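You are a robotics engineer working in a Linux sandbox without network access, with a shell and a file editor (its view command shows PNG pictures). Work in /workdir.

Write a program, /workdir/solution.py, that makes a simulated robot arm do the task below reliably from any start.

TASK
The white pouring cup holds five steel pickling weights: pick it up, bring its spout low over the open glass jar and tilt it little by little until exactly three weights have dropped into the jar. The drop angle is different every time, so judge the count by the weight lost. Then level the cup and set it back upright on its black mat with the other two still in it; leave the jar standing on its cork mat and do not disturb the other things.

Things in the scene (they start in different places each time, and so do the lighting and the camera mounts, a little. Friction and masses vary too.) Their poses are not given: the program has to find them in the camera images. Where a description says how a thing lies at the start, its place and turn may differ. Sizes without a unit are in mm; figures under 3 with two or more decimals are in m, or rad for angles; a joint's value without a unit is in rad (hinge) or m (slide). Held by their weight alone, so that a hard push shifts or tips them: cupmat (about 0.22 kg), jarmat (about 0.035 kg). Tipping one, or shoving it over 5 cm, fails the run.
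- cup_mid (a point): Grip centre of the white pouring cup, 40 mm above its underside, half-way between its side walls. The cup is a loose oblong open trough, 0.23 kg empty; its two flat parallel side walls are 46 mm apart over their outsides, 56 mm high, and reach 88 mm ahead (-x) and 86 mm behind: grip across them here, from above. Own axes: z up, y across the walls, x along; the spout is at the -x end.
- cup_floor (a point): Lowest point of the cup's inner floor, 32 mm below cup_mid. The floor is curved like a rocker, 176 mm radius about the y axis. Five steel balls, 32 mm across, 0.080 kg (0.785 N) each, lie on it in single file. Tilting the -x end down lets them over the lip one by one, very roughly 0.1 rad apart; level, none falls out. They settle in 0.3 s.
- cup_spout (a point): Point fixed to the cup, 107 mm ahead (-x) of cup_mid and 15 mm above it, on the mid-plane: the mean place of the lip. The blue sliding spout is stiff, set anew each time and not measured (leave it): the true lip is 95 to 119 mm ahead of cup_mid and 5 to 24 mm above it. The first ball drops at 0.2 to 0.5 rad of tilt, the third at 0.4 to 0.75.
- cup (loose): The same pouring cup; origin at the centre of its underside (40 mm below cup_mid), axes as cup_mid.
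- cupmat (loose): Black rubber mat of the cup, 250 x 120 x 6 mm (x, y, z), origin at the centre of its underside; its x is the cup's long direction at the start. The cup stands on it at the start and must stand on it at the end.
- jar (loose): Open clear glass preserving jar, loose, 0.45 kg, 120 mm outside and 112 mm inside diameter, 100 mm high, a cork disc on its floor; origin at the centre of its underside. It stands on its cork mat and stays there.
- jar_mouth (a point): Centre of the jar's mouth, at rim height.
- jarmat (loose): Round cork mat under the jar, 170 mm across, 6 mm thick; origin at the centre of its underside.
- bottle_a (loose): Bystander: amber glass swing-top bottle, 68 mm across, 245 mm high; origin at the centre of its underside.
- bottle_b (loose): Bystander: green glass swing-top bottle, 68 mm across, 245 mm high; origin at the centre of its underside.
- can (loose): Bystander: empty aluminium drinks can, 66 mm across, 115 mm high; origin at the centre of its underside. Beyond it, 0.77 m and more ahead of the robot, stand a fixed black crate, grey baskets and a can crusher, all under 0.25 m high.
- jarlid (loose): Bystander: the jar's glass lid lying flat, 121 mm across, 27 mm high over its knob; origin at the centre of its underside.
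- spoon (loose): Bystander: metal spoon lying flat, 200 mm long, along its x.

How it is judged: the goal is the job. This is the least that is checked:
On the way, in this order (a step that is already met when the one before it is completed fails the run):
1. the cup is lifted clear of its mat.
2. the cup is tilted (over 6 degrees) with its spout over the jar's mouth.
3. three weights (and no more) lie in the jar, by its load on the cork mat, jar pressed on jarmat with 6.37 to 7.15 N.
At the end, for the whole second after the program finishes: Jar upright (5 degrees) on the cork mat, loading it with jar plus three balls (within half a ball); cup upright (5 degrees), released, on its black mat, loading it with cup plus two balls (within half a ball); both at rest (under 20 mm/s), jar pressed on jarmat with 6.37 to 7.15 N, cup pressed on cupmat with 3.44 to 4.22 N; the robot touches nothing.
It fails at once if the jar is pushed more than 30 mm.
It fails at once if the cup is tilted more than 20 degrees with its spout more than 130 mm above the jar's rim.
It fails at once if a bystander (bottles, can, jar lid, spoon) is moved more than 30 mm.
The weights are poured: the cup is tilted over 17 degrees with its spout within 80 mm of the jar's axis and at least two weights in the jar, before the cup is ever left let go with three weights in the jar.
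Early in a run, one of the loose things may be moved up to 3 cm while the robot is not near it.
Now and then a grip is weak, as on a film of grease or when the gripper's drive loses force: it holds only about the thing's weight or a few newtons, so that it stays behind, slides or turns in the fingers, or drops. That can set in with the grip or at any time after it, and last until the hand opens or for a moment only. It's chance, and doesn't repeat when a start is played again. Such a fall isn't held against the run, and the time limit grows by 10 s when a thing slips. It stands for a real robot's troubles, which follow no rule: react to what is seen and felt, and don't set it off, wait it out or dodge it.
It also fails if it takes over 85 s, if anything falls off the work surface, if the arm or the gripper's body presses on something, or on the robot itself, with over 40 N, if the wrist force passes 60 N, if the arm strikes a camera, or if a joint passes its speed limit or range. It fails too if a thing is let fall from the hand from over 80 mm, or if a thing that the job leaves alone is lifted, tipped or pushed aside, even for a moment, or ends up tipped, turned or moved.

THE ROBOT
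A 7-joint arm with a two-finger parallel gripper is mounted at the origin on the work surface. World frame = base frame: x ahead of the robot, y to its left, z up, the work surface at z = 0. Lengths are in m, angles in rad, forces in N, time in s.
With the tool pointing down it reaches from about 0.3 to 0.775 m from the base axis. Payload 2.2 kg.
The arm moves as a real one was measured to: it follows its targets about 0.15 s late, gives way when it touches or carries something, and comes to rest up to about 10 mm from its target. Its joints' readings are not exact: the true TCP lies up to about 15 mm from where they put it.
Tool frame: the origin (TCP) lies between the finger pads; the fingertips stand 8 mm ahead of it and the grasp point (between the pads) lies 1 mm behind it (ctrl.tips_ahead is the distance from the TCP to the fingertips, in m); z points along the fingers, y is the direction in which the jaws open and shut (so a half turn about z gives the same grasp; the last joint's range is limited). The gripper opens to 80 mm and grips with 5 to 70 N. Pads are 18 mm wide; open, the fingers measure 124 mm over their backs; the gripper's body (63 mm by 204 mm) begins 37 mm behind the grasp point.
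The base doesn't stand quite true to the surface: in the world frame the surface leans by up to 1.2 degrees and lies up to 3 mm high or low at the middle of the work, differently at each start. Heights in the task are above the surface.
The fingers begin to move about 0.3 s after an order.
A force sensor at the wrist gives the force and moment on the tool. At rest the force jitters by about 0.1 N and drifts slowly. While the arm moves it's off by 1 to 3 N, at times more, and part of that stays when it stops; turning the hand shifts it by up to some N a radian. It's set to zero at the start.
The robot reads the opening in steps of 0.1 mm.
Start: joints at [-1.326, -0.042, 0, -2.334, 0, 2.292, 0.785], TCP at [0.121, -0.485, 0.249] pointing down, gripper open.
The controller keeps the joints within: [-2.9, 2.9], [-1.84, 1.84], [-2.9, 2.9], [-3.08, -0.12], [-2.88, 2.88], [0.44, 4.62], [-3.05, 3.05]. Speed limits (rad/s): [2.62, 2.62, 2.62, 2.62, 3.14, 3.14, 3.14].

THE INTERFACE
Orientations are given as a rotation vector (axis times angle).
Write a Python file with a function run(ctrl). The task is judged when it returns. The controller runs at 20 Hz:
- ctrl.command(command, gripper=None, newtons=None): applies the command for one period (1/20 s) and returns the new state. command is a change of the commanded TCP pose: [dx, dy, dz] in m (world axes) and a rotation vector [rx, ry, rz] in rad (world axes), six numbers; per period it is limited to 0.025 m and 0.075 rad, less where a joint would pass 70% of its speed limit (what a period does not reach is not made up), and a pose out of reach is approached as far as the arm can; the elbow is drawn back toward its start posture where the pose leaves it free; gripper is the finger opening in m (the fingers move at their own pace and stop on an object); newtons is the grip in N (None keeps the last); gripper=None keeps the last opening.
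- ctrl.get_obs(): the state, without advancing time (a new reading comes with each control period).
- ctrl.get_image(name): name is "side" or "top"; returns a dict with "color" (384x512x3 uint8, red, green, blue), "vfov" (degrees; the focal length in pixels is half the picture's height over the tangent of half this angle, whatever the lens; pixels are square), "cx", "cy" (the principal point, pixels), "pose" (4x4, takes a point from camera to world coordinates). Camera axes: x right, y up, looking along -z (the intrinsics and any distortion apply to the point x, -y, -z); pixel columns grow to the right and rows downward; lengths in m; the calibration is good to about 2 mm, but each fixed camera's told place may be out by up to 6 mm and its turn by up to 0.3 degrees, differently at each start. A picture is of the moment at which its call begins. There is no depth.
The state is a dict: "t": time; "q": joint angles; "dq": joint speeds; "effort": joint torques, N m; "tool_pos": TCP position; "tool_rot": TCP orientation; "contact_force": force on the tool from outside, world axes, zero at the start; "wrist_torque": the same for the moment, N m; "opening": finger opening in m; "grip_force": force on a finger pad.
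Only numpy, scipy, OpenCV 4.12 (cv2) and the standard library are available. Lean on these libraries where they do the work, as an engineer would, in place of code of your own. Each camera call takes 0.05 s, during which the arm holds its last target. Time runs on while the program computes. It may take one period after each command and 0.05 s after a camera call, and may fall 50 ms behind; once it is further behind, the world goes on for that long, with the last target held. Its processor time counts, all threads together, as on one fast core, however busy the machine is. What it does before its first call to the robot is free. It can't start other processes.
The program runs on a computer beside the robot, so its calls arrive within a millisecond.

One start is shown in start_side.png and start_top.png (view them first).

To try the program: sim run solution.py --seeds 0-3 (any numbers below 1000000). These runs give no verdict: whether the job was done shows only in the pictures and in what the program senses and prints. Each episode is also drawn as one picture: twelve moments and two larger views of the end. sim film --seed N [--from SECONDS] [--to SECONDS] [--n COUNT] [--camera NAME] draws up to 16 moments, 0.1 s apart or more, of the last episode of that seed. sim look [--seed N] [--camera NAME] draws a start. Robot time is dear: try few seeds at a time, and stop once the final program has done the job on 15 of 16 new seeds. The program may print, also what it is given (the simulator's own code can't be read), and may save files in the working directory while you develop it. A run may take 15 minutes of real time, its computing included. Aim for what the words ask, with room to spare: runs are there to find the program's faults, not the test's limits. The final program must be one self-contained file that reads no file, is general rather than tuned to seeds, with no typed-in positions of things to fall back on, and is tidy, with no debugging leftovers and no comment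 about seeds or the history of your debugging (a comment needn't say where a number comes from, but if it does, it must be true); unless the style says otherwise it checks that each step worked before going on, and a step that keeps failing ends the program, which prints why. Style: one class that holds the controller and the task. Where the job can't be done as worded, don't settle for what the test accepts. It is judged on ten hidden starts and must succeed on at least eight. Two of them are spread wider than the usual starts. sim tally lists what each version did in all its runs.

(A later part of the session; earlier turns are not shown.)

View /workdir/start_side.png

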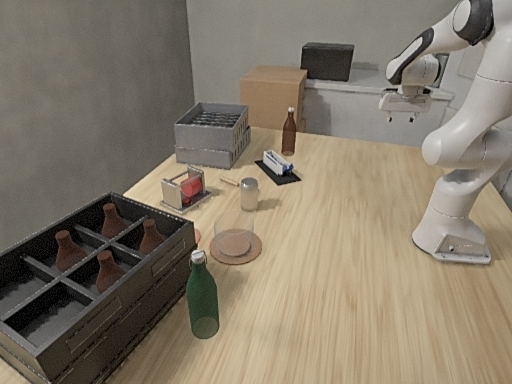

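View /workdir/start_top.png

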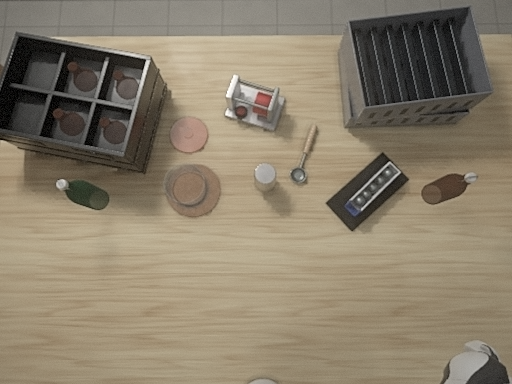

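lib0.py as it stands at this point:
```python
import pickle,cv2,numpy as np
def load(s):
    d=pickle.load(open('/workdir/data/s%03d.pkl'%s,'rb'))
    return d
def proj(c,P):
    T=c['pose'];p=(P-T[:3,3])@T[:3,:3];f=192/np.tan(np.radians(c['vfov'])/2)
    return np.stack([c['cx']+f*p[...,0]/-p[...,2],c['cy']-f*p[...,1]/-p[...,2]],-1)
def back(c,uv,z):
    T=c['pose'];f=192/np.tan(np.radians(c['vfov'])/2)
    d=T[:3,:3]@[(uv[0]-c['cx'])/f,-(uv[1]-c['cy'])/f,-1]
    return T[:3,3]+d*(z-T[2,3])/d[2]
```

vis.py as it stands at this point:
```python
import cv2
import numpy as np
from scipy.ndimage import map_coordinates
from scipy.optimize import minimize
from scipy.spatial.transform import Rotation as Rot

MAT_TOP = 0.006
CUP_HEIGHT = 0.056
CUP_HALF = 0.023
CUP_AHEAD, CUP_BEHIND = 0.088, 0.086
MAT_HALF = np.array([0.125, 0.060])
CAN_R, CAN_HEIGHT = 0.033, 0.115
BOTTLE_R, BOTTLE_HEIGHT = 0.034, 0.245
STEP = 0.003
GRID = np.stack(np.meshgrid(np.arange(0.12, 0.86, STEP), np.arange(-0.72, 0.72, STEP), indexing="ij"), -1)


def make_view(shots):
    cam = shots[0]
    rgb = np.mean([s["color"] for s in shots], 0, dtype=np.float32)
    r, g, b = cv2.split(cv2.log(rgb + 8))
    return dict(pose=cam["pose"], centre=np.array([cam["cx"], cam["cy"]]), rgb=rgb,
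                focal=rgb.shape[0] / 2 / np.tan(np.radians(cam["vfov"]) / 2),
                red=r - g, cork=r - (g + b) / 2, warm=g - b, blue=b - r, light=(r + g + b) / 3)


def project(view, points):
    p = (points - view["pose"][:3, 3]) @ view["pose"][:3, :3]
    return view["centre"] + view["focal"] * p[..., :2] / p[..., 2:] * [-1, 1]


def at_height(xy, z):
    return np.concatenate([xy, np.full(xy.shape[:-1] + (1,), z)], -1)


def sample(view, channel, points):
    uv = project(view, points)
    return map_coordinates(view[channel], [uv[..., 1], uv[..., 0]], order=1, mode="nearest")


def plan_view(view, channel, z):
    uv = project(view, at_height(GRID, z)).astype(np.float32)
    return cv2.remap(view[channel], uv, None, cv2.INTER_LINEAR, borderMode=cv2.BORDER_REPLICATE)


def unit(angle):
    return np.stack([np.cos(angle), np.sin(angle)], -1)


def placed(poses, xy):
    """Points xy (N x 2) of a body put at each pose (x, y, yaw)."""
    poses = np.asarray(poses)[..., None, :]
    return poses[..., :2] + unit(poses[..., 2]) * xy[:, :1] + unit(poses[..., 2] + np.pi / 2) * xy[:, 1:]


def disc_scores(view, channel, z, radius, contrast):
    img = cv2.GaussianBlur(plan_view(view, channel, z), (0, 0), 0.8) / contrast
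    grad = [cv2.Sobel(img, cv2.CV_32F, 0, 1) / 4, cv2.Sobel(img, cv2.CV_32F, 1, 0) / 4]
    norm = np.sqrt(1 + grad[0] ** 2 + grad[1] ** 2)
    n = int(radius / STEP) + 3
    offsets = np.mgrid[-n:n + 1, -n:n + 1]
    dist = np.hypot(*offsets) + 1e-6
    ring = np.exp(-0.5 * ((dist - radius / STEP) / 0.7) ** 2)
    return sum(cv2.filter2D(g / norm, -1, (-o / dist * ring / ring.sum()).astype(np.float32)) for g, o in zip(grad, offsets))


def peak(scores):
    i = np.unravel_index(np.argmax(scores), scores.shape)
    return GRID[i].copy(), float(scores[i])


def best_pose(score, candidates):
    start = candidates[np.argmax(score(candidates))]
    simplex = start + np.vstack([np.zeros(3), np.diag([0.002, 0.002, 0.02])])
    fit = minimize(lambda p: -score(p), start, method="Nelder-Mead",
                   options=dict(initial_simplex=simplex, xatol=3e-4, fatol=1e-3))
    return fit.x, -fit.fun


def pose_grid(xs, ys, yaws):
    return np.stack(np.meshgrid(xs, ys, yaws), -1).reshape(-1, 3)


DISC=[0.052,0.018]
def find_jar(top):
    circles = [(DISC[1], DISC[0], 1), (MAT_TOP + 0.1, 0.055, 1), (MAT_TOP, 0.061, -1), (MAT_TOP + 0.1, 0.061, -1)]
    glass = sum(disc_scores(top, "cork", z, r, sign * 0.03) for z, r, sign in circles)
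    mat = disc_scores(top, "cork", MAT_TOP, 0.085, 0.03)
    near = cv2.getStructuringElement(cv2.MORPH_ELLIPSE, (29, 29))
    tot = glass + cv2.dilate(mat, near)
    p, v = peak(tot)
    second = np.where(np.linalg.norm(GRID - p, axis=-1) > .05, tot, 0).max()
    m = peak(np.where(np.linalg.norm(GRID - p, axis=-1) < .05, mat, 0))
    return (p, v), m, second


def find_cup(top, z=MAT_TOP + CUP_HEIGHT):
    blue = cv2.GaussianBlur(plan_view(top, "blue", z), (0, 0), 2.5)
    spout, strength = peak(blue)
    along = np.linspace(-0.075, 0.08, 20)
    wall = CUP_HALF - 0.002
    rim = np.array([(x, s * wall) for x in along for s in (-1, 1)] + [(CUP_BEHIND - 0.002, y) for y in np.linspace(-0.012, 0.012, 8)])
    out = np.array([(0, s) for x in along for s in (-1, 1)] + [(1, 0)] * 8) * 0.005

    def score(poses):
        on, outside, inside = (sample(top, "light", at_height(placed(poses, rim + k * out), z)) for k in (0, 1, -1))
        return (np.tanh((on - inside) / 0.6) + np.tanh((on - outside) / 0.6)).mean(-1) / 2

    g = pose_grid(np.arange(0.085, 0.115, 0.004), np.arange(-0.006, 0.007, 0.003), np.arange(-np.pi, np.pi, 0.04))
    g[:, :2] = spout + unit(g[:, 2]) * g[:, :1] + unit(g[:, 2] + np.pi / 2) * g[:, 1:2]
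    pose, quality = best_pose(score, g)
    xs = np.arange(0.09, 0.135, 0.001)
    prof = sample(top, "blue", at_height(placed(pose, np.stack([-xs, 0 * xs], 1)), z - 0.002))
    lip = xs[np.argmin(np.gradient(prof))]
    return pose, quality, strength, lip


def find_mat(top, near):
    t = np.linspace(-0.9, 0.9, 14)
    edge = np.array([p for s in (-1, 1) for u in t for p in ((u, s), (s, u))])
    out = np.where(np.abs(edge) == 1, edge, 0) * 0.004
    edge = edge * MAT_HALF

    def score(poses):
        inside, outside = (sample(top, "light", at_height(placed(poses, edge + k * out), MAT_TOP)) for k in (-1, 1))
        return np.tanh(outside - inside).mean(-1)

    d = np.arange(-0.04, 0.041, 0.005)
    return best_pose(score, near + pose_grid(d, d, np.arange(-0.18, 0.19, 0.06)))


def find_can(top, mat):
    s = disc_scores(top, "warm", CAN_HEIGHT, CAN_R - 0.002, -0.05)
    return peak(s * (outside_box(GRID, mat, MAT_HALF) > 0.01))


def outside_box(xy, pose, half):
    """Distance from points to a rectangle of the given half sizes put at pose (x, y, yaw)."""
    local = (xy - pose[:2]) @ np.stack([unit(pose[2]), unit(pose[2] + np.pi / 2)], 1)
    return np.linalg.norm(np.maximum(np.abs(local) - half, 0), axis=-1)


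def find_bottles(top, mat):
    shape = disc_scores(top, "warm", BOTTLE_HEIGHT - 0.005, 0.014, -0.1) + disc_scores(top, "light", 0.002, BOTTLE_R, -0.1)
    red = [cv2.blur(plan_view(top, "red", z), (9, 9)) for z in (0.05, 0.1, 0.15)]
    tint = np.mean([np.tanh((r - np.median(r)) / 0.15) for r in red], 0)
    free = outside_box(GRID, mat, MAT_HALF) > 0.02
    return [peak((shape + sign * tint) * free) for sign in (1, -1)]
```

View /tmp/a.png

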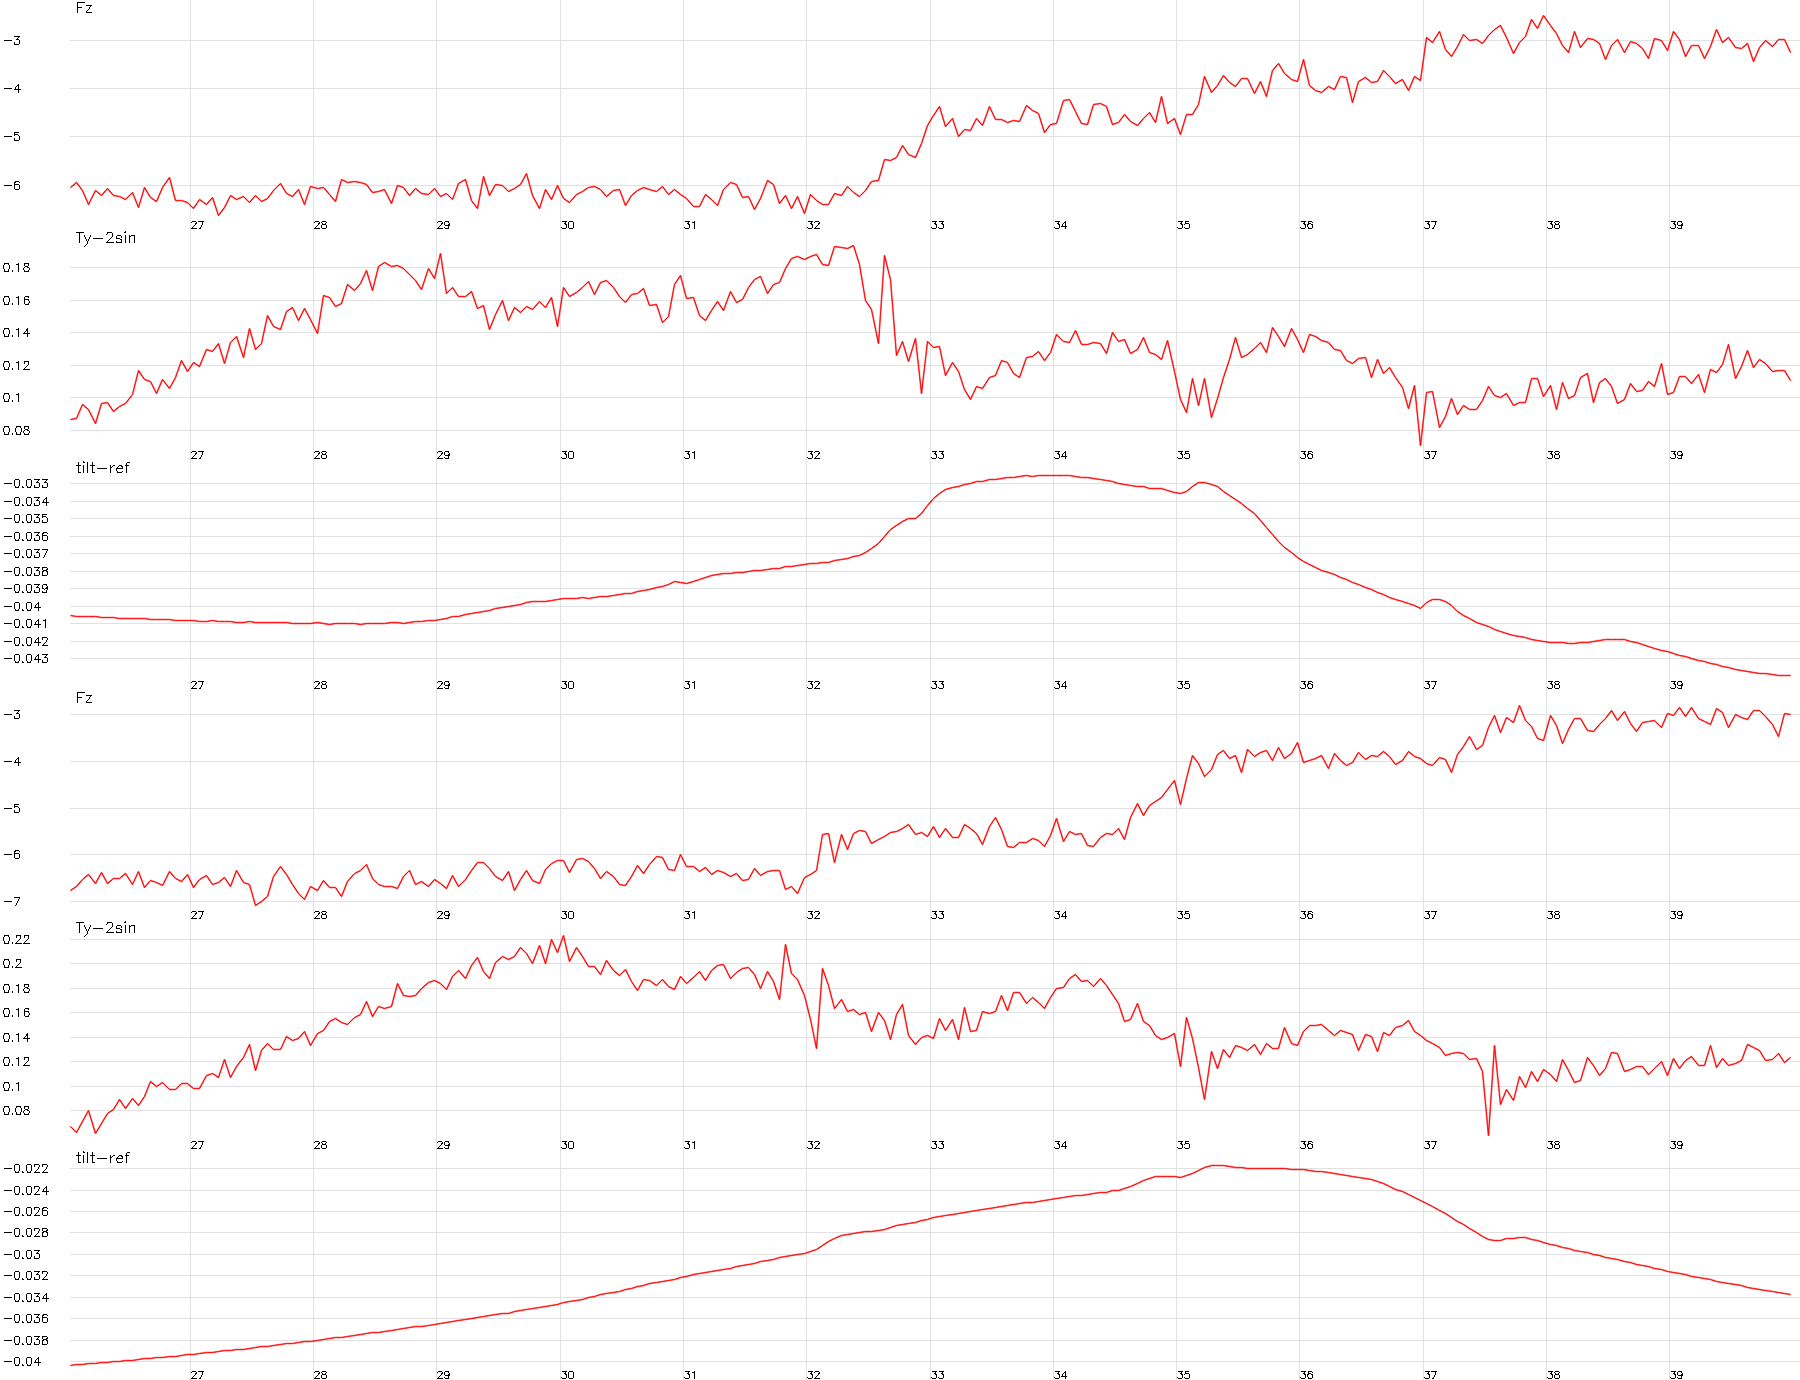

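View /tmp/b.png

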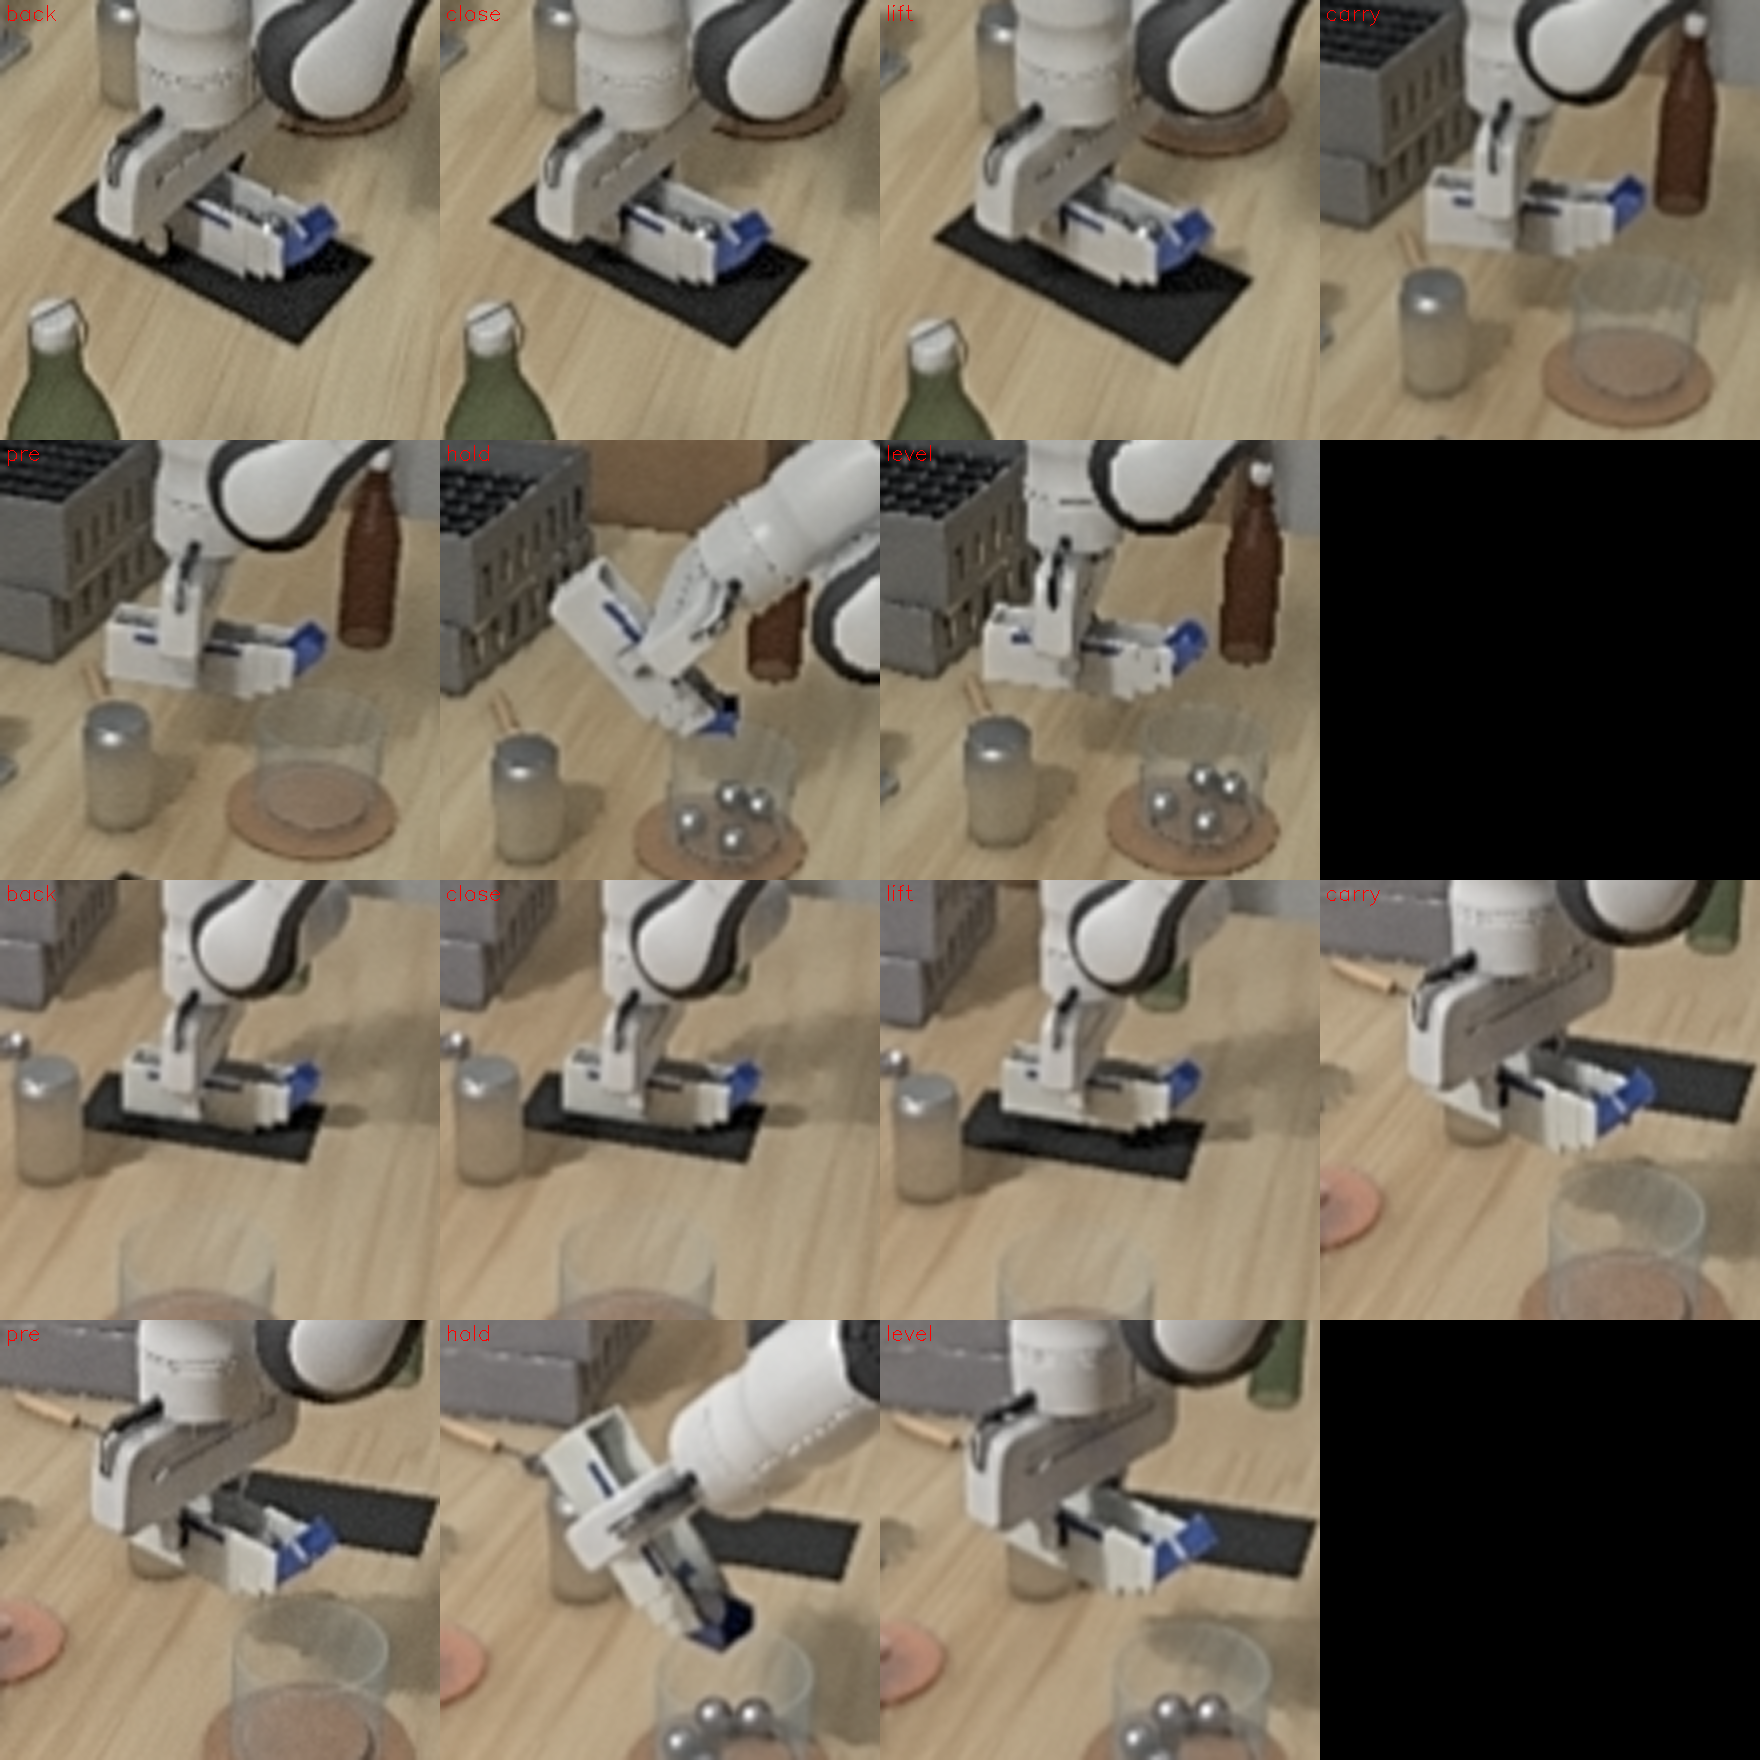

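```bash
cd /workdir; cat > solution.py <<'E'
"""Pour exactly three of the five steel weights from the cup into the jar, then put the cup back on its mat.

Flat things are placed by (x, y, yaw). Hand poses are (x, y, z, yaw, tilt): the hand points down, yaw is the
heading of the cup's x axis and a positive tilt lowers the spout.
"""
from collections import deque

import cv2
import numpy as np
from scipy.ndimage import map_coordinates
from scipy.optimize import minimize
from scipy.spatial.transform import Rotation

# The things (m, N).
MAT_TOP = 0.006
MAT_HALF = np.array([0.125, 0.060])
CUP_HEIGHT, CUP_HALF_WIDTH, CUP_BEHIND = 0.056, 0.023, 0.086
CUP_MID = 0.040
SPOUT = np.array([-0.107, 0.0, 0.015])
CUP_KEEL = np.array([[-0.064, 0, -0.040], [-0.088, 0, -0.026], [-0.119, 0, 0.0], [0.086, 0, -0.040]])
CUP_WEIGHT, BALL_WEIGHT, BALL_RADIUS = 2.256, 0.785, 0.016
BALLS, WANTED = 5, 3
JAR_RIM, JAR_RADIUS, JAR_MAT_RADIUS = MAT_TOP + 0.100, 0.060, 0.085
CAN_HEIGHT, CAN_RADIUS = 0.115, 0.033
BOTTLE_HEIGHT, BOTTLE_RADIUS = 0.245, 0.034
FIXTURES_X, FIXTURES_HEIGHT = 0.77, 0.25

# The robot.
DT = 0.05
LAG_STEPS = 3
OPEN, GRIP_NEWTONS = 0.08, 70.0
PALM = 0.038                    # from the TCP back to the gripper's body
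WRIST, WRIST_OFFSET = 0.21, 0.088
SHOULDER, ARM_LENGTH = np.array([0, 0, 0.333]), 0.72

# The plan.
TRAVEL_Z, HOVER_Z = 0.27, 0.16
PALM_GAP = 0.018                # between the gripper's body and the top of the held cup
CARRY_CLEARANCE = 0.030         # of the cup over the can
POUR_CLEARANCE = 0.025          # of the cup over the jar's rim
LIP_SETBACK = 0.020             # of the lip from the jar's axis: the balls leave it moving forward
START_TILT, MAX_TILT = 0.12, 0.90
ATTEMPTS = 4

STEP = 0.003
GRID = np.stack(np.meshgrid(np.arange(0.12, 0.86, STEP), np.arange(-0.72, 0.72, STEP), indexing="ij"), -1)
UP = np.array([0, 0, 1.0, 0, 0])


class Retry(Exception):
    """A step did not work; the hand is free again and the scene needs a new look."""


class Slip(Exception):
    """The cup is no longer held as it was gripped."""


class Failure(Exception):
    """The job cannot be finished."""


# ---------------------------------------------------------------- geometry

def unit(angle):
    return np.stack([np.cos(angle), np.sin(angle)], -1)


def wrap(angle):
    return (angle + np.pi) % (2 * np.pi) - np.pi


def at_height(xy, z):
    return np.concatenate([xy, np.full(xy.shape[:-1] + (1,), z)], -1)


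def placed(poses, xy):
    """The points xy of a flat body, for each of its poses."""
    poses = np.asarray(poses)[..., None, :]
    return poses[..., :2] + unit(poses[..., 2]) * xy[:, :1] + unit(poses[..., 2] + np.pi / 2) * xy[:, 1:]


def distance_to_mat(xy, mat):
    local = (xy - mat[:2]) @ unit(mat[2] + np.array([0, np.pi / 2])).T
    return np.linalg.norm(np.maximum(np.abs(local) - MAT_HALF, 0), axis=-1)


def cup_axes(yaw, tilt):
    return Rotation.from_euler("ZY", np.stack([yaw, -tilt], -1))


def tool_axes(pose):
    return cup_axes(pose[3], pose[4]) * Rotation.from_rotvec([np.pi, 0, 0])


def clearance(poses, bottles):
    """Least room (m) that cup, hand and wrist keep from the bottles, the fixtures and the end of reach."""
    axes = cup_axes(poses[:, 3], poses[:, 4]).as_matrix()
    spheres = np.array([[-0.10, 0, 0, 0.03], [0.065, 0, -0.01, 0.035], [0, 0, WRIST, 0.07]]
                       + [[0, y, z, 0.036] for y in (-0.072, 0, 0.072) for z in (0.06, 0.09)])
    centres = poses[:, None, :3] + np.einsum("nij,kj->nki", axes, spheres[:, :3])
    inward = np.cross(axes[:, :, 2], np.cross(SHOULDER - centres[:, 2], axes[:, :, 2]))
    forearm = centres[:, 2] + WRIST_OFFSET * inward / np.linalg.norm(inward, axis=1, keepdims=True)
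    centres = np.concatenate([centres, forearm[:, None]], 1)
    radii = np.append(spheres[:, 3], 0.11)
    gaps = [np.hypot(np.maximum(FIXTURES_X - centres[..., 0], 0), np.maximum(centres[..., 2] - FIXTURES_HEIGHT, 0))]
    for bottle in bottles:
        aside = np.linalg.norm(centres[..., :2] - bottle, axis=-1) - BOTTLE_RADIUS
        gaps.append(np.hypot(np.maximum(aside, 0), np.maximum(centres[..., 2] - BOTTLE_HEIGHT, 0)))
    return min((np.array(gaps) - radii).min(), ARM_LENGTH - np.linalg.norm(forearm - SHOULDER, axis=1).max())


# ---------------------------------------------------------------- vision

def make_view(shots):
    """A camera's calibration with its averaged picture as log brightness and log colour ratios."""
    cam = shots[0]
    rgb = np.mean([shot["color"] for shot in shots], 0, dtype=np.float32)
    r, g, b = cv2.split(cv2.log(rgb + 8))
    return dict(pose=cam["pose"], centre=np.array([cam["cx"], cam["cy"]]),
                focal=rgb.shape[0] / 2 / np.tan(np.radians(cam["vfov"]) / 2),
                light=(r + g + b) / 3, red=r - g, warm=g - b, cork=r - (g + b) / 2, blue=b - r)


def project(view, points):
    p = (points - view["pose"][:3, 3]) @ view["pose"][:3, :3]
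    return view["centre"] + view["focal"] * p[..., :2] / p[..., 2:] * [-1, 1]


def sample(view, channel, xy, z):
    uv = project(view, at_height(xy, z))
    return map_coordinates(view[channel], [uv[..., 1], uv[..., 0]], order=1, mode="nearest")


def plan_view(view, channel, z):
    """The picture laid out over GRID as if everything were at height z."""
    uv = project(view, at_height(GRID, z)).astype(np.float32)
    return cv2.remap(view[channel], uv, None, cv2.INTER_LINEAR, borderMode=cv2.BORDER_REPLICATE)


def disc_scores(view, channel, z, radius, contrast):
    """For each GRID point, the share of a circle round it that is an edge with the inside higher by contrast."""
    image = cv2.GaussianBlur(plan_view(view, channel, z), (0, 0), 0.8) / contrast
    slopes = [cv2.Sobel(image, cv2.CV_32F, 0, 1) / 4, cv2.Sobel(image, cv2.CV_32F, 1, 0) / 4]
    size = np.sqrt(1 + slopes[0] ** 2 + slopes[1] ** 2)
    n = int(radius / STEP) + 3
    offsets = np.mgrid[-n:n + 1, -n:n + 1]
    distance = np.hypot(*offsets) + 1e-6
    ring = np.exp(-0.5 * ((distance - radius / STEP) / 0.7) ** 2)
    return sum(cv2.filter2D(slope / size, -1, (-offset / distance * ring / ring.sum()).astype(np.float32))
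               for slope, offset in zip(slopes, offsets))


def within(xy, radius):
    return np.linalg.norm(GRID - xy, axis=-1) < radius


def peak(scores, allowed=True):
    scores = np.where(allowed, scores, -np.inf)
    index = np.unravel_index(np.argmax(scores), scores.shape)
    return GRID[index].copy(), float(scores[index])


def pose_grid(xs, ys, yaws):
    return np.stack(np.meshgrid(xs, ys, yaws), -1).reshape(-1, 3)


def best_pose(score, candidates):
    start = candidates[np.argmax(score(candidates))]
    simplex = start + np.vstack([np.zeros(3), np.diag([0.002, 0.002, 0.02])])
    fit = minimize(lambda pose: -score(pose), start, method="Nelder-Mead",
                   options=dict(initial_simplex=simplex, xatol=3e-4, fatol=1e-3))
    return fit.x, -fit.fun


def find_cup(top):
    """Pose and fit of the cup's bright rim, tried round each of the bluest spots as its spout."""
    z = MAT_TOP + CUP_HEIGHT
    sides = [(x, s * (CUP_HALF_WIDTH - 0.002), 0, s) for x in np.linspace(-0.075, 0.08, 16) for s in (-1, 1)]
    back = [(CUP_BEHIND - 0.002, y, 1, 0) for y in np.linspace(-0.012, 0.012, 6)]
    rim, outward = np.hsplit(np.array(sides + back), 2)

    def score(poses):
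        on, outer, inner = (sample(top, "light", placed(poses, rim + d * outward), z) for d in (0, 0.005, -0.005))
        return (np.tanh((on - inner) / 0.6) + np.tanh((on - outer) / 0.6)).mean(-1) / 2

    around = pose_grid([0.088, 0.094, 0.1, 0.106, 0.112], [-0.004, 0, 0.004], np.arange(-np.pi, np.pi, 0.04))
    around[:, :2] = unit(around[:, 2]) * around[:, :1] + unit(around[:, 2] + np.pi / 2) * around[:, 1:2]
    blue = cv2.GaussianBlur(plan_view(top, "blue", z), (0, 0), 2.5)
    allowed = GRID[..., 0] < FIXTURES_X
    fits = []
    for _ in range(3):
        spout, _ = peak(blue, allowed)
        fits.append(best_pose(score, around + [*spout, 0]))
        if fits[-1][1] > 0.55:
            break
        allowed &= ~within(spout, 0.04)
    return max(fits, key=lambda fit: fit[1])


def find_mat(top, near):
    """Pose and fit of the black mat's outline close to the pose near."""
    edge = np.array([p for s in (-1, 1) for u in np.linspace(-0.9, 0.9, 14) for p in ((u, s), (s, u))])
    outward = np.trunc(edge)

    def score(poses):
        inner, outer = (sample(top, "light", placed(poses, edge * MAT_HALF + d * outward), MAT_TOP)
                        for d in (-0.004, 0.004))
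        return np.tanh(outer - inner).mean(-1)

    shifts = np.arange(-0.04, 0.041, 0.005)
    return best_pose(score, near + pose_grid(shifts, shifts, np.arange(-0.24, 0.25, 0.06)))


def jar_scores(top):
    """The jar shows as a ring of pale glass round its cork floor, on a larger cork disc."""
    circles = [(0.024, 0.052, 1), (JAR_RIM, 0.055, 1), (MAT_TOP, JAR_RADIUS, -1), (JAR_RIM, JAR_RADIUS, -1)]
    glass = sum(disc_scores(top, "cork", z, radius, sign * 0.03) for z, radius, sign in circles)
    mat = disc_scores(top, "cork", MAT_TOP, JAR_MAT_RADIUS, 0.03)
    return glass + cv2.dilate(mat, cv2.getStructuringElement(cv2.MORPH_ELLIPSE, (29, 29)))


def bottle_scores(top):
    """Scores for the amber and the green bottle: a white cap over a tinted body and a dark foot."""
    shape = (disc_scores(top, "warm", BOTTLE_HEIGHT - 0.005, 0.014, -0.1)
             + disc_scores(top, "light", 0, BOTTLE_RADIUS, -0.1))
    reds = [cv2.blur(plan_view(top, "red", z), (9, 9)) for z in (0.05, 0.10, 0.15)]
    tint = np.mean([np.tanh((red - np.median(red)) / 0.15) for red in reds], 0)
    return shape + tint, shape - tint


def spout_offset(side, expected, reach=0.035):
    """Where the blue spout shows, in m across the line of sight from the point expected; None if unseen."""
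    scale = side["focal"] / np.linalg.norm(expected - side["pose"][:3, 3])
    n = int(reach * scale)
    patch = cv2.getRectSubPix(side["blue"], (2 * n + 1, 2 * n + 1), tuple(project(side, expected)))
    count, _, stats, centres = cv2.connectedComponentsWithStats((patch > 0.25).astype(np.uint8))
    areas = stats[1:, cv2.CC_STAT_AREA] / scale ** 2
    if count < 2 or areas.max() < 1.5e-4:
        return None
    return (centres[1 + np.argmax(areas)] - n) / scale


# ---------------------------------------------------------------- the task

class PourTask:
    def __init__(self, ctrl):
        self.ctrl = ctrl
        self.obs = ctrl.get_obs()
        self.sent_pos = self.obs["tool_pos"].copy()
        self.sent_rot = Rotation.from_rotvec(self.obs["tool_rot"])
        self.pose = np.r_[self.sent_pos, self.sent_rot.as_euler("ZYX")[0], 0]
        self.recent_poses = deque([self.pose] * (LAG_STEPS + 1), LAG_STEPS + 1)
        self.trim = np.zeros(6)     # added to the commands to cancel the arm's sag and friction
        self.forces = []            # every vertical force reading
        self.holding = False
        self.cup = self.mat = self.jar = self.bottles = None
        self.spout_seen = None
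        self.mat_z = MAT_TOP        # height of the mat's top as the arm's readings have it
        self.tare = 0.0             # vertical force reading of the empty hand
        self.poured = 0

    # ------------------------------------------------------------ motion

    def step(self, pose, gripper=None, trim_gain=0.08):
        """Command one period toward pose, and check the grip when the cup is held."""
        self.pose = np.array(pose, float)
        self.recent_poses.append(self.pose)
        pos = self.pose[:3] + self.trim[:3]
        rot = Rotation.from_rotvec(self.trim[3:]) * tool_axes(self.pose)
        change = np.r_[pos - self.sent_pos, (rot * self.sent_rot.inv()).as_rotvec()]
        self.obs = self.ctrl.command(change, gripper, None if gripper is None else GRIP_NEWTONS)
        self.sent_pos, self.sent_rot = pos, rot
        self.forces.append(self.obs["contact_force"][2])
        due = self.recent_poses[0]
        turn = tool_axes(due) * Rotation.from_rotvec(self.obs["tool_rot"]).inv()
        error = np.r_[due[:3] - self.obs["tool_pos"], turn.as_rotvec()]
        slack = np.repeat([0.0007, 0.003], 3)
        self.trim += trim_gain * np.clip(error - np.clip(error, -slack, slack), -10 * slack, 10 * slack)
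        if self.holding and self.obs["opening"] < 2 * CUP_HALF_WIDTH - 0.006:
            raise Slip("the cup has left the fingers")

    def move(self, goal, speed=0.25, turn_rate=0.8, least_time=0.5):
        """Move smoothly along a straight line; speed and turn_rate are means."""
        start, change = self.pose, goal - self.pose
        seconds = least_time + max(np.linalg.norm(change[:3]) / speed, np.linalg.norm(change[3:]) / turn_rate)
        for u in np.linspace(0, 1, int(seconds / DT) + 1)[1:]:
            self.step(start + change * (1 - np.cos(np.pi * u)) / 2)

    def move_to_height(self, z, speed=0.25):
        self.move(self.pose + UP * (z - self.pose[2]), speed)

    def wait(self, seconds, gripper=None, trim_gain=0.08):
        for _ in range(round(seconds / DT)):
            self.step(self.pose, gripper, trim_gain)

    def force(self, samples):
        return np.mean(self.forces[-samples:])

    def rest_force(self):
        """The vertical force once the arm has come to rest."""
        self.wait(0.9, trim_gain=0)
        return self.force(10)

    def lower_until(self, force, lowest):
        """Creep down until the vertical force passes force; the TCP height there, or None at lowest."""
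        while self.pose[2] > lowest:
            touching = self.force(1) > force - 2.5
            self.step(self.pose - UP * 0.035 * DT, trim_gain=0 if touching else 0.08)
            if self.force(2) > force:
                return self.obs["tool_pos"][2]
        return None

    def withdraw(self):
        """Rise and stand aside, out of the cameras' view of the work."""
        self.move_to_height(TRAVEL_Z)
        bearing = np.copysign(1.2, self.pose[1])
        self.move(np.r_[0.45 * unit(bearing), TRAVEL_Z, bearing / 2, 0], speed=0.35)

    # ------------------------------------------------------------ looking

    def view(self, camera, shots=2):
        return make_view([self.ctrl.get_image(camera) for _ in range(shots)])

    def resting_spout(self):
        return np.r_[self.cup[:2], MAT_TOP + CUP_MID] + cup_axes(self.cup[2], 0.0).apply(SPOUT)

    def survey(self):
        """Find cup, mat, jar and bottles while the arm stands aside."""
        top, side = self.view("top", 3), self.view("side")
        self.cup, cup_fit = find_cup(top)
        if cup_fit < 0.35:
            raise Retry("no upright cup is seen")
        self.mat, mat_fit = find_mat(top, self.cup if self.mat is None else self.mat)
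        if mat_fit < 0.3:
            self.mat = None
            raise Retry("the black mat is not seen")
        free = distance_to_mat(GRID, self.mat) > 0.02
        self.jar, jar_fit = peak(jar_scores(top), free)
        if jar_fit < 0.8:
            raise Retry("the jar is not seen")
        self.bottles = [peak(scores, free)[0] for scores in bottle_scores(top)]
        self.spout_seen = spout_offset(side, self.resting_spout())
        print("survey", self.cup.round(3), round(cup_fit, 2), self.mat.round(3), round(mat_fit, 2), self.jar, round(jar_fit, 2), self.bottles, self.spout_seen)#DEV

    def cup_has_moved(self):
        now = spout_offset(self.view("side"), self.resting_spout())
        print("moved?", now, self.spout_seen)#DEV
        if now is None or self.spout_seen is None:
            return (now is None) != (self.spout_seen is None)
        return np.linalg.norm(now - self.spout_seen) > 0.006

    def update_surroundings(self):
        """Follow a small shift of the jar or a bottle, as far as the arm leaves them in view."""
        top = self.view("top", 3)
        jar, fit = peak(jar_scores(top), within(self.jar, 0.045))
        print("jar again", jar - self.jar, fit)#DEV
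        if fit > 0.8:
            self.jar = jar
        for i, scores in enumerate(bottle_scores(top)):
            bottle, fit = peak(scores, within(self.bottles[i], 0.045))
            if fit > 1.1:
                self.bottles[i] = bottle

    # ------------------------------------------------------------ gripping and setting down

    def standing_z(self):
        """TCP height at which the held cup stands on the mat."""
        return self.mat_z + CUP_HEIGHT - PALM + PALM_GAP

    def carry_z(self):
        return self.standing_z() + CAN_HEIGHT - MAT_TOP + CARRY_CLEARANCE

    def reach_round_cup(self):
        """Lower the open hand round the cup until its body touches the walls, which gives their true height."""
        above = np.r_[self.cup[:2], TRAVEL_Z, wrap(self.cup[2]), 0]
        self.move(above, speed=0.35)
        self.move_to_height(HOVER_Z)
        if self.cup_has_moved():
            raise Retry("the cup has been moved")
        touch_z = MAT_TOP + CUP_HEIGHT - PALM
        for _ in range(3):
            self.move_to_height(0.10, speed=0.15)
            self.wait(0.4)
            free_torque = self.obs["wrist_torque"]
            free_force = self.obs["contact_force"]
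            z = self.lower_until(self.force(5) + 4, touch_z - 0.03)
            print("touch", z)#DEV
            if z is None:
                raise Retry("the hand did not meet the cup")
            if z < touch_z + 0.025:
                self.mat_z = MAT_TOP + z - touch_z
                return
            self.wait(0.2, trim_gain=0)
            push = self.obs["contact_force"] - free_force
            moment = self.obs["wrist_torque"] - free_torque - np.cross([0, 0, -WRIST], push)
            lever = moment[:2] @ unit(self.pose[3]) / max(push[2], 1)
            print("blocked", lever, push)#DEV
            self.move_to_height(0.10)
            # A finger on a wall means that the cup lies to that side; further out the body is on a neighbour.
            shift = np.sign(lever) * (0.018 if abs(lever) < 0.07 else -0.008)
            self.move(self.pose + np.r_[shift * unit(self.pose[3] + np.pi / 2), 0, 0, 0])
        raise Retry("the hand is blocked above the cup")

    def pick_up(self):
        """Grip the cup, lift it a little and weigh it."""
        self.reach_round_cup()
        self.move_to_height(self.standing_z(), speed=0.1)
        self.wait(0.4)
        self.tare = self.rest_force()
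        if self.cup_has_moved():
            raise Retry("the cup has been moved")
        self.update_surroundings()
        self.wait(1.0, gripper=0.0, trim_gain=0)
        if abs(self.obs["opening"] - 2 * CUP_HALF_WIDTH) > 0.004:
            self.release()
            raise Retry("the fingers did not close on the cup's walls")
        self.holding = True
        self.move(self.pose + UP * 0.03, speed=0.1)
        load = self.tare - self.rest_force()
        print("load", load)#DEV
        if load < CUP_WEIGHT + (BALLS - self.poured - 1.5) * BALL_WEIGHT:
            raise Slip("the cup did not come up with the hand")

    def release(self):
        self.holding = False
        self.wait(0.9, gripper=OPEN, trim_gain=0)
        if self.obs["opening"] < OPEN - 0.01:
            raise Failure("the gripper does not open")

    def set_down(self):
        """Carry the cup to the middle of its mat, lower it until the mat bears it and let go."""
        yaw = self.pose[3] + wrap(self.mat[2] - self.pose[3])
        self.move(np.r_[self.mat[:2], self.pose[2], yaw, 0], speed=0.2)
        self.move_to_height(self.standing_z() + 0.02, speed=0.15)
        z = self.lower_until(self.tare + 1.5, self.standing_z() - 0.03)
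        print("down", z, self.standing_z())#DEV
        if z is None:
            raise Failure("the cup did not meet its mat")
        self.release()

    # ------------------------------------------------------------ pouring

    def pour_pose(self, yaw, tilt):
        """The hand pose that has the lip over the jar and the cup's lowest corner just clear of the rim."""
        mid = np.array([0, 0, CUP_MID - CUP_HEIGHT + PALM - PALM_GAP])
        axes = cup_axes(yaw, tilt)
        xy = self.jar + LIP_SETBACK * unit(yaw) - axes.apply(mid + SPOUT)[:2]
        z = self.mat_z - MAT_TOP + JAR_RIM + POUR_CLEARANCE - axes.apply(mid + CUP_KEEL)[:, 2].min()
        return np.r_[xy, z, yaw, tilt]

    def choose_heading(self):
        """The side to pour from: with room to spare, and with little turning."""
        start = self.pose + UP * (self.carry_z() - self.pose[2])

        def merit(yaw):
            pouring = np.array([self.pour_pose(yaw, tilt) for tilt in (0.0, 0.3, 0.6, 0.8)])
            way = np.linspace(start, pouring[0], 6)[2:]
            room = clearance(np.vstack([way, pouring]), self.bottles)
            return min(room, 0.045) - 0.006 * abs(yaw) - 0.003 * abs(yaw - start[3]), room, yaw

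        bearing = np.arctan2(self.jar[1], self.jar[0])
        _, room, yaw = max(merit(yaw) for yaw in bearing + np.arange(-2.1, 2.11, 0.1))
        print("heading", yaw, room)#DEV
        if room < 0:
            raise Failure("there is no room to pour")
        return yaw

    def tilt_until_drop(self, yaw):
        """Tilt slowly until the weight steps down, wait for the balls to settle and return how many went."""
        first = len(self.forces) - 10
        wanted = WANTED - self.poured
        rate = 0.06 if self.poured == 0 else 0.035
        while True:
            if self.pose[4] > MAX_TILT:
                raise Failure("the weights do not come out")
            self.step(self.pour_pose(yaw, self.pose[4] + rate * DT), trim_gain=0.02)
            level = np.mean(self.forces[max(first, len(self.forces) - 30):-6])
            if self.force(3 if wanted == 1 else 5) - level > 0.62 * BALL_WEIGHT:
                break
        print("drop t %.2f tilt %.3f" % (self.obs["t"], self.pose[4]))#DEV
        for _ in range(22):
            if self.force(3) - level > (wanted - 0.39) * BALL_WEIGHT:
                self.tip_back(yaw)
                break
            self.step(self.pose, trim_gain=0)
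        lost = (self.force(10) - level) / BALL_WEIGHT
        print("lost %.2f" % lost)#DEV
        return max(round(lost), 0)

    def tip_back(self, yaw):
        """Raise the spout at once, before another ball can follow."""
        for change in (0.03, 0.03, 0.03, 0.02, 0.01):
            self.step(self.pose - [0, 0, 0, 0, change], trim_gain=0)
        self.wait(1.0, trim_gain=0)

    def pour(self):
        self.move_to_height(self.carry_z(), speed=0.15)
        yaw = self.choose_heading()
        over_jar = np.r_[self.pour_pose(yaw, 0.0)[:2], self.carry_z(), yaw, 0]
        self.move(over_jar, speed=0.2)
        self.move(self.pour_pose(yaw, START_TILT), turn_rate=0.3)
        before, poured_before = self.rest_force(), self.poured
        print("spout", spout_offset(self.view("side"), self.obs["tool_pos"] + cup_axes(*self.pose[3:]).apply(SPOUT)))#DEV
        while self.poured < WANTED:
            self.poured += self.tilt_until_drop(yaw)
        self.move(self.pour_pose(yaw, START_TILT), turn_rate=0.5)
        lost = (self.rest_force() - before) / BALL_WEIGHT
        print("total %.2f" % lost, self.poured)#DEV
        self.move(over_jar, turn_rate=0.5)

    # ------------------------------------------------------------ the whole job

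    def is_done(self):
        return self.poured >= WANTED and np.linalg.norm(self.cup[:2] - self.mat[:2]) < 0.03

    def run(self):
        for _ in range(ATTEMPTS + 1):
            try:
                self.survey()
                if self.is_done():
                    print("Done")
                    return
                self.pick_up()
                if self.poured < WANTED:
                    self.pour()
                else:
                    self.move_to_height(self.carry_z(), speed=0.15)
                self.set_down()
            except Retry as reason:
                print(f"{self.obs['t']:.1f} s: {reason}")
            except Slip as reason:
                print(f"{self.obs['t']:.1f} s: {reason}")
                self.release()
            self.withdraw()
        raise Failure("too many attempts")


def run(ctrl):
    try:
        PourTask(ctrl).run()
    except Failure as reason:
        print(f"Stopped: {reason}")
E
cat > wrap.py <<'E'

# ---- development wrapper: records what the program senses
import pickle as _pk, sys as _sys
_run = run
class _Rec:
    def __init__(s, c):
        s.c = c; s.log = []; s.ims = []; s.tips_ahead = c.tips_ahead
    def _who(s):
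        f = _sys._getframe(2); names = []; task = None
        while f:
            if isinstance(f.f_locals.get('self'), PourTask): names.append(f.f_code.co_name); task = f.f_locals['self']
            f = f.f_back
        names = [n for n in names if n not in ('step', 'view', 'wait', 'move', 'move_to_height')]
        return task, (names[0] if names else '')
    def get_obs(s): return s.c.get_obs()
    def get_image(s, n):
        im = s.c.get_image(n); s.ims.append((s._who()[1], n, s.c.get_obs(), im)); return im
    def command(s, c, g=None, n=None):
        task, tag = s._who()
        g, n = _inject(s, task, tag, g, n)
        o = s.c.command(c, g, n); s.log.append(dict(o, ref=task.pose.copy(), tag=tag, trim=task.trim.copy())); return o
def _inject(s, task, tag, g, n): return g, n
def run(ctrl):
    r = _Rec(ctrl)
    try: _run(r)
    finally:
        k = '%.5f' % r.ims[0][3]['pose'][0, 3]
        _pk.dump((r.log, r.ims), open('/workdir/logs/k%s.pkl' % k, 'wb')); print('KEY', k)
E
cat > go.sh <<'E'
#!/bin/bash
# usage: go.sh seeds [extra.py]
cd /workdir; cat solution.py wrap.py $2 > dev.py; sim run dev.py --seeds $1 > last.log; grep -v KEY last.log
python3 - <<'P'
import re,os
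t=open('/workdir/last.log').read()
for b in re.split(r'(?m)^(?=seed \d+:)',t):
    m=re.search(r'seed (\d+):.*?KEY (\S+)',b,re.S)
    if m:
        i=0
        while os.path.exists('/workdir/logs/r%s_%d.pkl'%(m[1],i)): i+=1
        os.rename('/workdir/logs/k%s.pkl'%m[2],'/workdir/logs/r%s_%d.pkl'%(m[1],i))
P
E
chmod +x go.sh; cat > t6.py <<'E'
from lib0 import load
from solution import *
class C:
    def get_obs(s): return d['obs']
    def get_image(s,n):
        s.i=getattr(s,'i',0)+1; return d[n][s.i%3]
import time
for k in range(22):
    d=load(k);T=PourTask(C());t=time.process_time();T.survey();t1=time.process_time();T.pose=np.r_[T.cup[:2],.05,T.cup[2],0];T.choose_heading()
print(t1-t,time.process_time()-t1)
E
python3 t6.py | cut -c1-220
```

```text
survey [ 0.523  0.285 -0.229] 0.86 [ 0.512  0.281 -0.3  ] 0.87 [ 0.51  -0.132] 1.69 [array([0.675, 0.468]), array([ 0.627, -0.462])] [-0.00638599 -0.00253329]
heading -0.4532657662307501 0.05158951566825801
survey [ 0.49  -0.309  0.392] 0.72 [ 0.499 -0.309  0.427] 0.88 [0.612 0.324] 1.51 [array([ 0.603, -0.45 ]), array([0.582, 0.525])] [-0.01909152 -0.00809943]
heading -1.6131007681887302 0.05298198777747307
survey [ 0.56   0.191 -0.335] 0.83 [ 0.556  0.191 -0.319] 0.93 [ 0.507 -0.06 ] 1.81 [array([ 0.531, -0.438]), array([0.546, 0.531])] [-0.00779728  0.00430902]
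heading -0.317795321870583 0.04477058844154572
survey [ 0.571 -0.158 -0.013] 0.7 [ 0.58  -0.156  0.007] 0.85 [0.489 0.204] 1.64 [array([0.612, 0.525]), array([ 0.561, -0.504])] [-0.01065585  0.00693003]
heading -0.0047733402580893425 0.05311423532766693
survey [ 0.488  0.206 -0.737] 0.75 [ 0.481  0.201 -0.724] 0.89 [ 0.567 -0.21 ] 1.75 [array([ 0.576, -0.498]), array([0.558, 0.468])] [ 0.00829723 -0.01124493]
heading -1.1547056520109382 0.0498114773888119
survey [ 0.576 -0.085  0.21 ] 0.72 [ 0.568 -0.09   0.225] 0.89 [0.6   0.129] 1.21 [array([0.579, 0.486]), array([ 0.618, -0.495])] [-0.0166582   0.00959109]
heading 1.5117761600200073 0.05463415499533778
survey [ 0.534  0.145 -0.265] 0.74 [ 0.543  0.152 -0.168] 0.7 [ 0.477 -0.171] 1.85 [array([ 0.609, -0.492]), array([0.651, 0.48 ])] [-0.01266053 -0.00382942]
heading -0.04421868298246445 0.06530058328979163
survey [ 0.572 -0.119 -0.505] 0.93 [ 0.574 -0.116 -0.456] 0.89 [0.603 0.342] 1.15 [array([0.597, 0.513]), array([ 0.615, -0.513])] None
heading -1.4840744865347144 0.048270700898447906
survey [ 0.501  0.17  -0.178] 0.72 [ 0.502  0.176 -0.115] 0.9 [ 0.456 -0.24 ] 1.35 [array([0.606, 0.513]), array([ 0.573, -0.468])] None
heading 0.015522070962980083 0.0861352741110645
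survey [ 0.547 -0.077  0.396] 0.76 [ 0.548 -0.077  0.495] 0.9 [0.552 0.237] 1.4 [array([ 0.585, -0.48 ]), array([0.588, 0.453])] [-0.01956993  0.00636612]
heading -0.894452476103984 0.04635448357542608
survey [ 0.504  0.159 -0.189] 0.81 [ 0.494  0.155 -0.206] 0.75 [ 0.537 -0.228] 1.48 [array([ 0.513, -0.51 ]), array([0.612, 0.486])] [-0.00220475 -0.00469398]
heading -0.7015157018803483 0.05065966243965539
survey [ 0.527  0.19  -0.194] 0.74 [ 0.527  0.192 -0.225] 0.9 [ 0.396 -0.18 ] 1.94 [array([ 0.615, -0.462]), array([0.573, 0.465])] None
heading -0.02662749312687268 0.14512070815264425
survey [ 0.603 -0.292 -0.106] 0.84 [ 0.596 -0.282 -0.037] 0.9 [0.54 0.15] 1.66 [array([0.612, 0.513]), array([ 0.615, -0.48 ])] [-0.00600256 -0.01750747]
heading -0.7290531496615773 0.05114309813081566
survey [ 0.523 -0.165 -0.365] 0.75 [ 0.514 -0.159 -0.281] 0.77 [0.501 0.117] 1.78 [array([0.615, 0.51 ]), array([ 0.639, -0.435])] [ 0.00072956 -0.00151992]
heading -0.2705787803349542 0.048130004815447186
survey [ 0.391 -0.264  0.515] 0.86 [ 0.391 -0.27   0.493] 0.81 [0.585 0.207] 1.58 [array([0.576, 0.504]), array([ 0.618, -0.474])] [-0.0125238  -0.00575912]
heading 1.3400971195097662 0.049867914427216754
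survey [ 0.596 -0.245  0.702] 0.8 [ 0.598 -0.236  0.714] 0.7 [0.447 0.171] 1.51 [array([ 0.573, -0.501]), array([0.588, 0.537])] [-0.02147813  0.00997974]
heading 0.06537365574479981 0.08910281036551196
survey [ 0.63  -0.296 -0.024] 0.84 [ 0.622 -0.29   0.046] 0.91 [0.531 0.207] 1.56 [array([0.552, 0.522]), array([ 0.621, -0.468])] [-0.01817585 -0.00986689]
heading -0.728291049881413 0.04493813580516218
survey [ 0.613  0.199 -0.447] 0.8 [ 0.614  0.204 -0.453] 0.75 [ 0.558 -0.195] 1.52 [array([0.555, 0.489]), array([ 0.57 , -0.516])] [-0.01351734 -0.01022758]
heading -1.036195777507201 0.049339835167365544
survey [ 0.557 -0.184  0.063] 0.69 [ 0.567 -0.181 -0.015] 0.93 [0.405 0.237] 1.62 [array([ 0.504, -0.492]), array([0.648, 0.453])] [-0.01836626  0.00532762]
heading 0.02945502739276895 0.11343123854717282
survey [ 0.584 -0.233 -0.61 ] 0.89 [ 0.574 -0.235 -0.591] 0.86 [0.603 0.336] 1.32 [array([ 0.615, -0.507]), array([0.588, 0.51 ])] None
heading -1.4916351391718914 0.049182501872579255
survey [ 0.498 -0.272  0.165] 0.74 [ 0.5   -0.275  0.207] 0.61 [0.474 0.135] 2.21 [array([0.624, 0.483]), array([ 0.579, -0.522])] [-0.02542789 -0.00394571]
heading -0.022536461201380475 0.06816101893855345
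survey [ 0.633  0.219 -0.363] 0.82 [ 0.631  0.225 -0.462] 0.73 [ 0.48  -0.237] 1.49 [array([0.6 , 0.54]), array([ 0.534, -0.444])] [0.00418365 0.00148037]
heading -0.058635119652585 0.04930022260448
0.3981508189999996 0.018272234999999526
```

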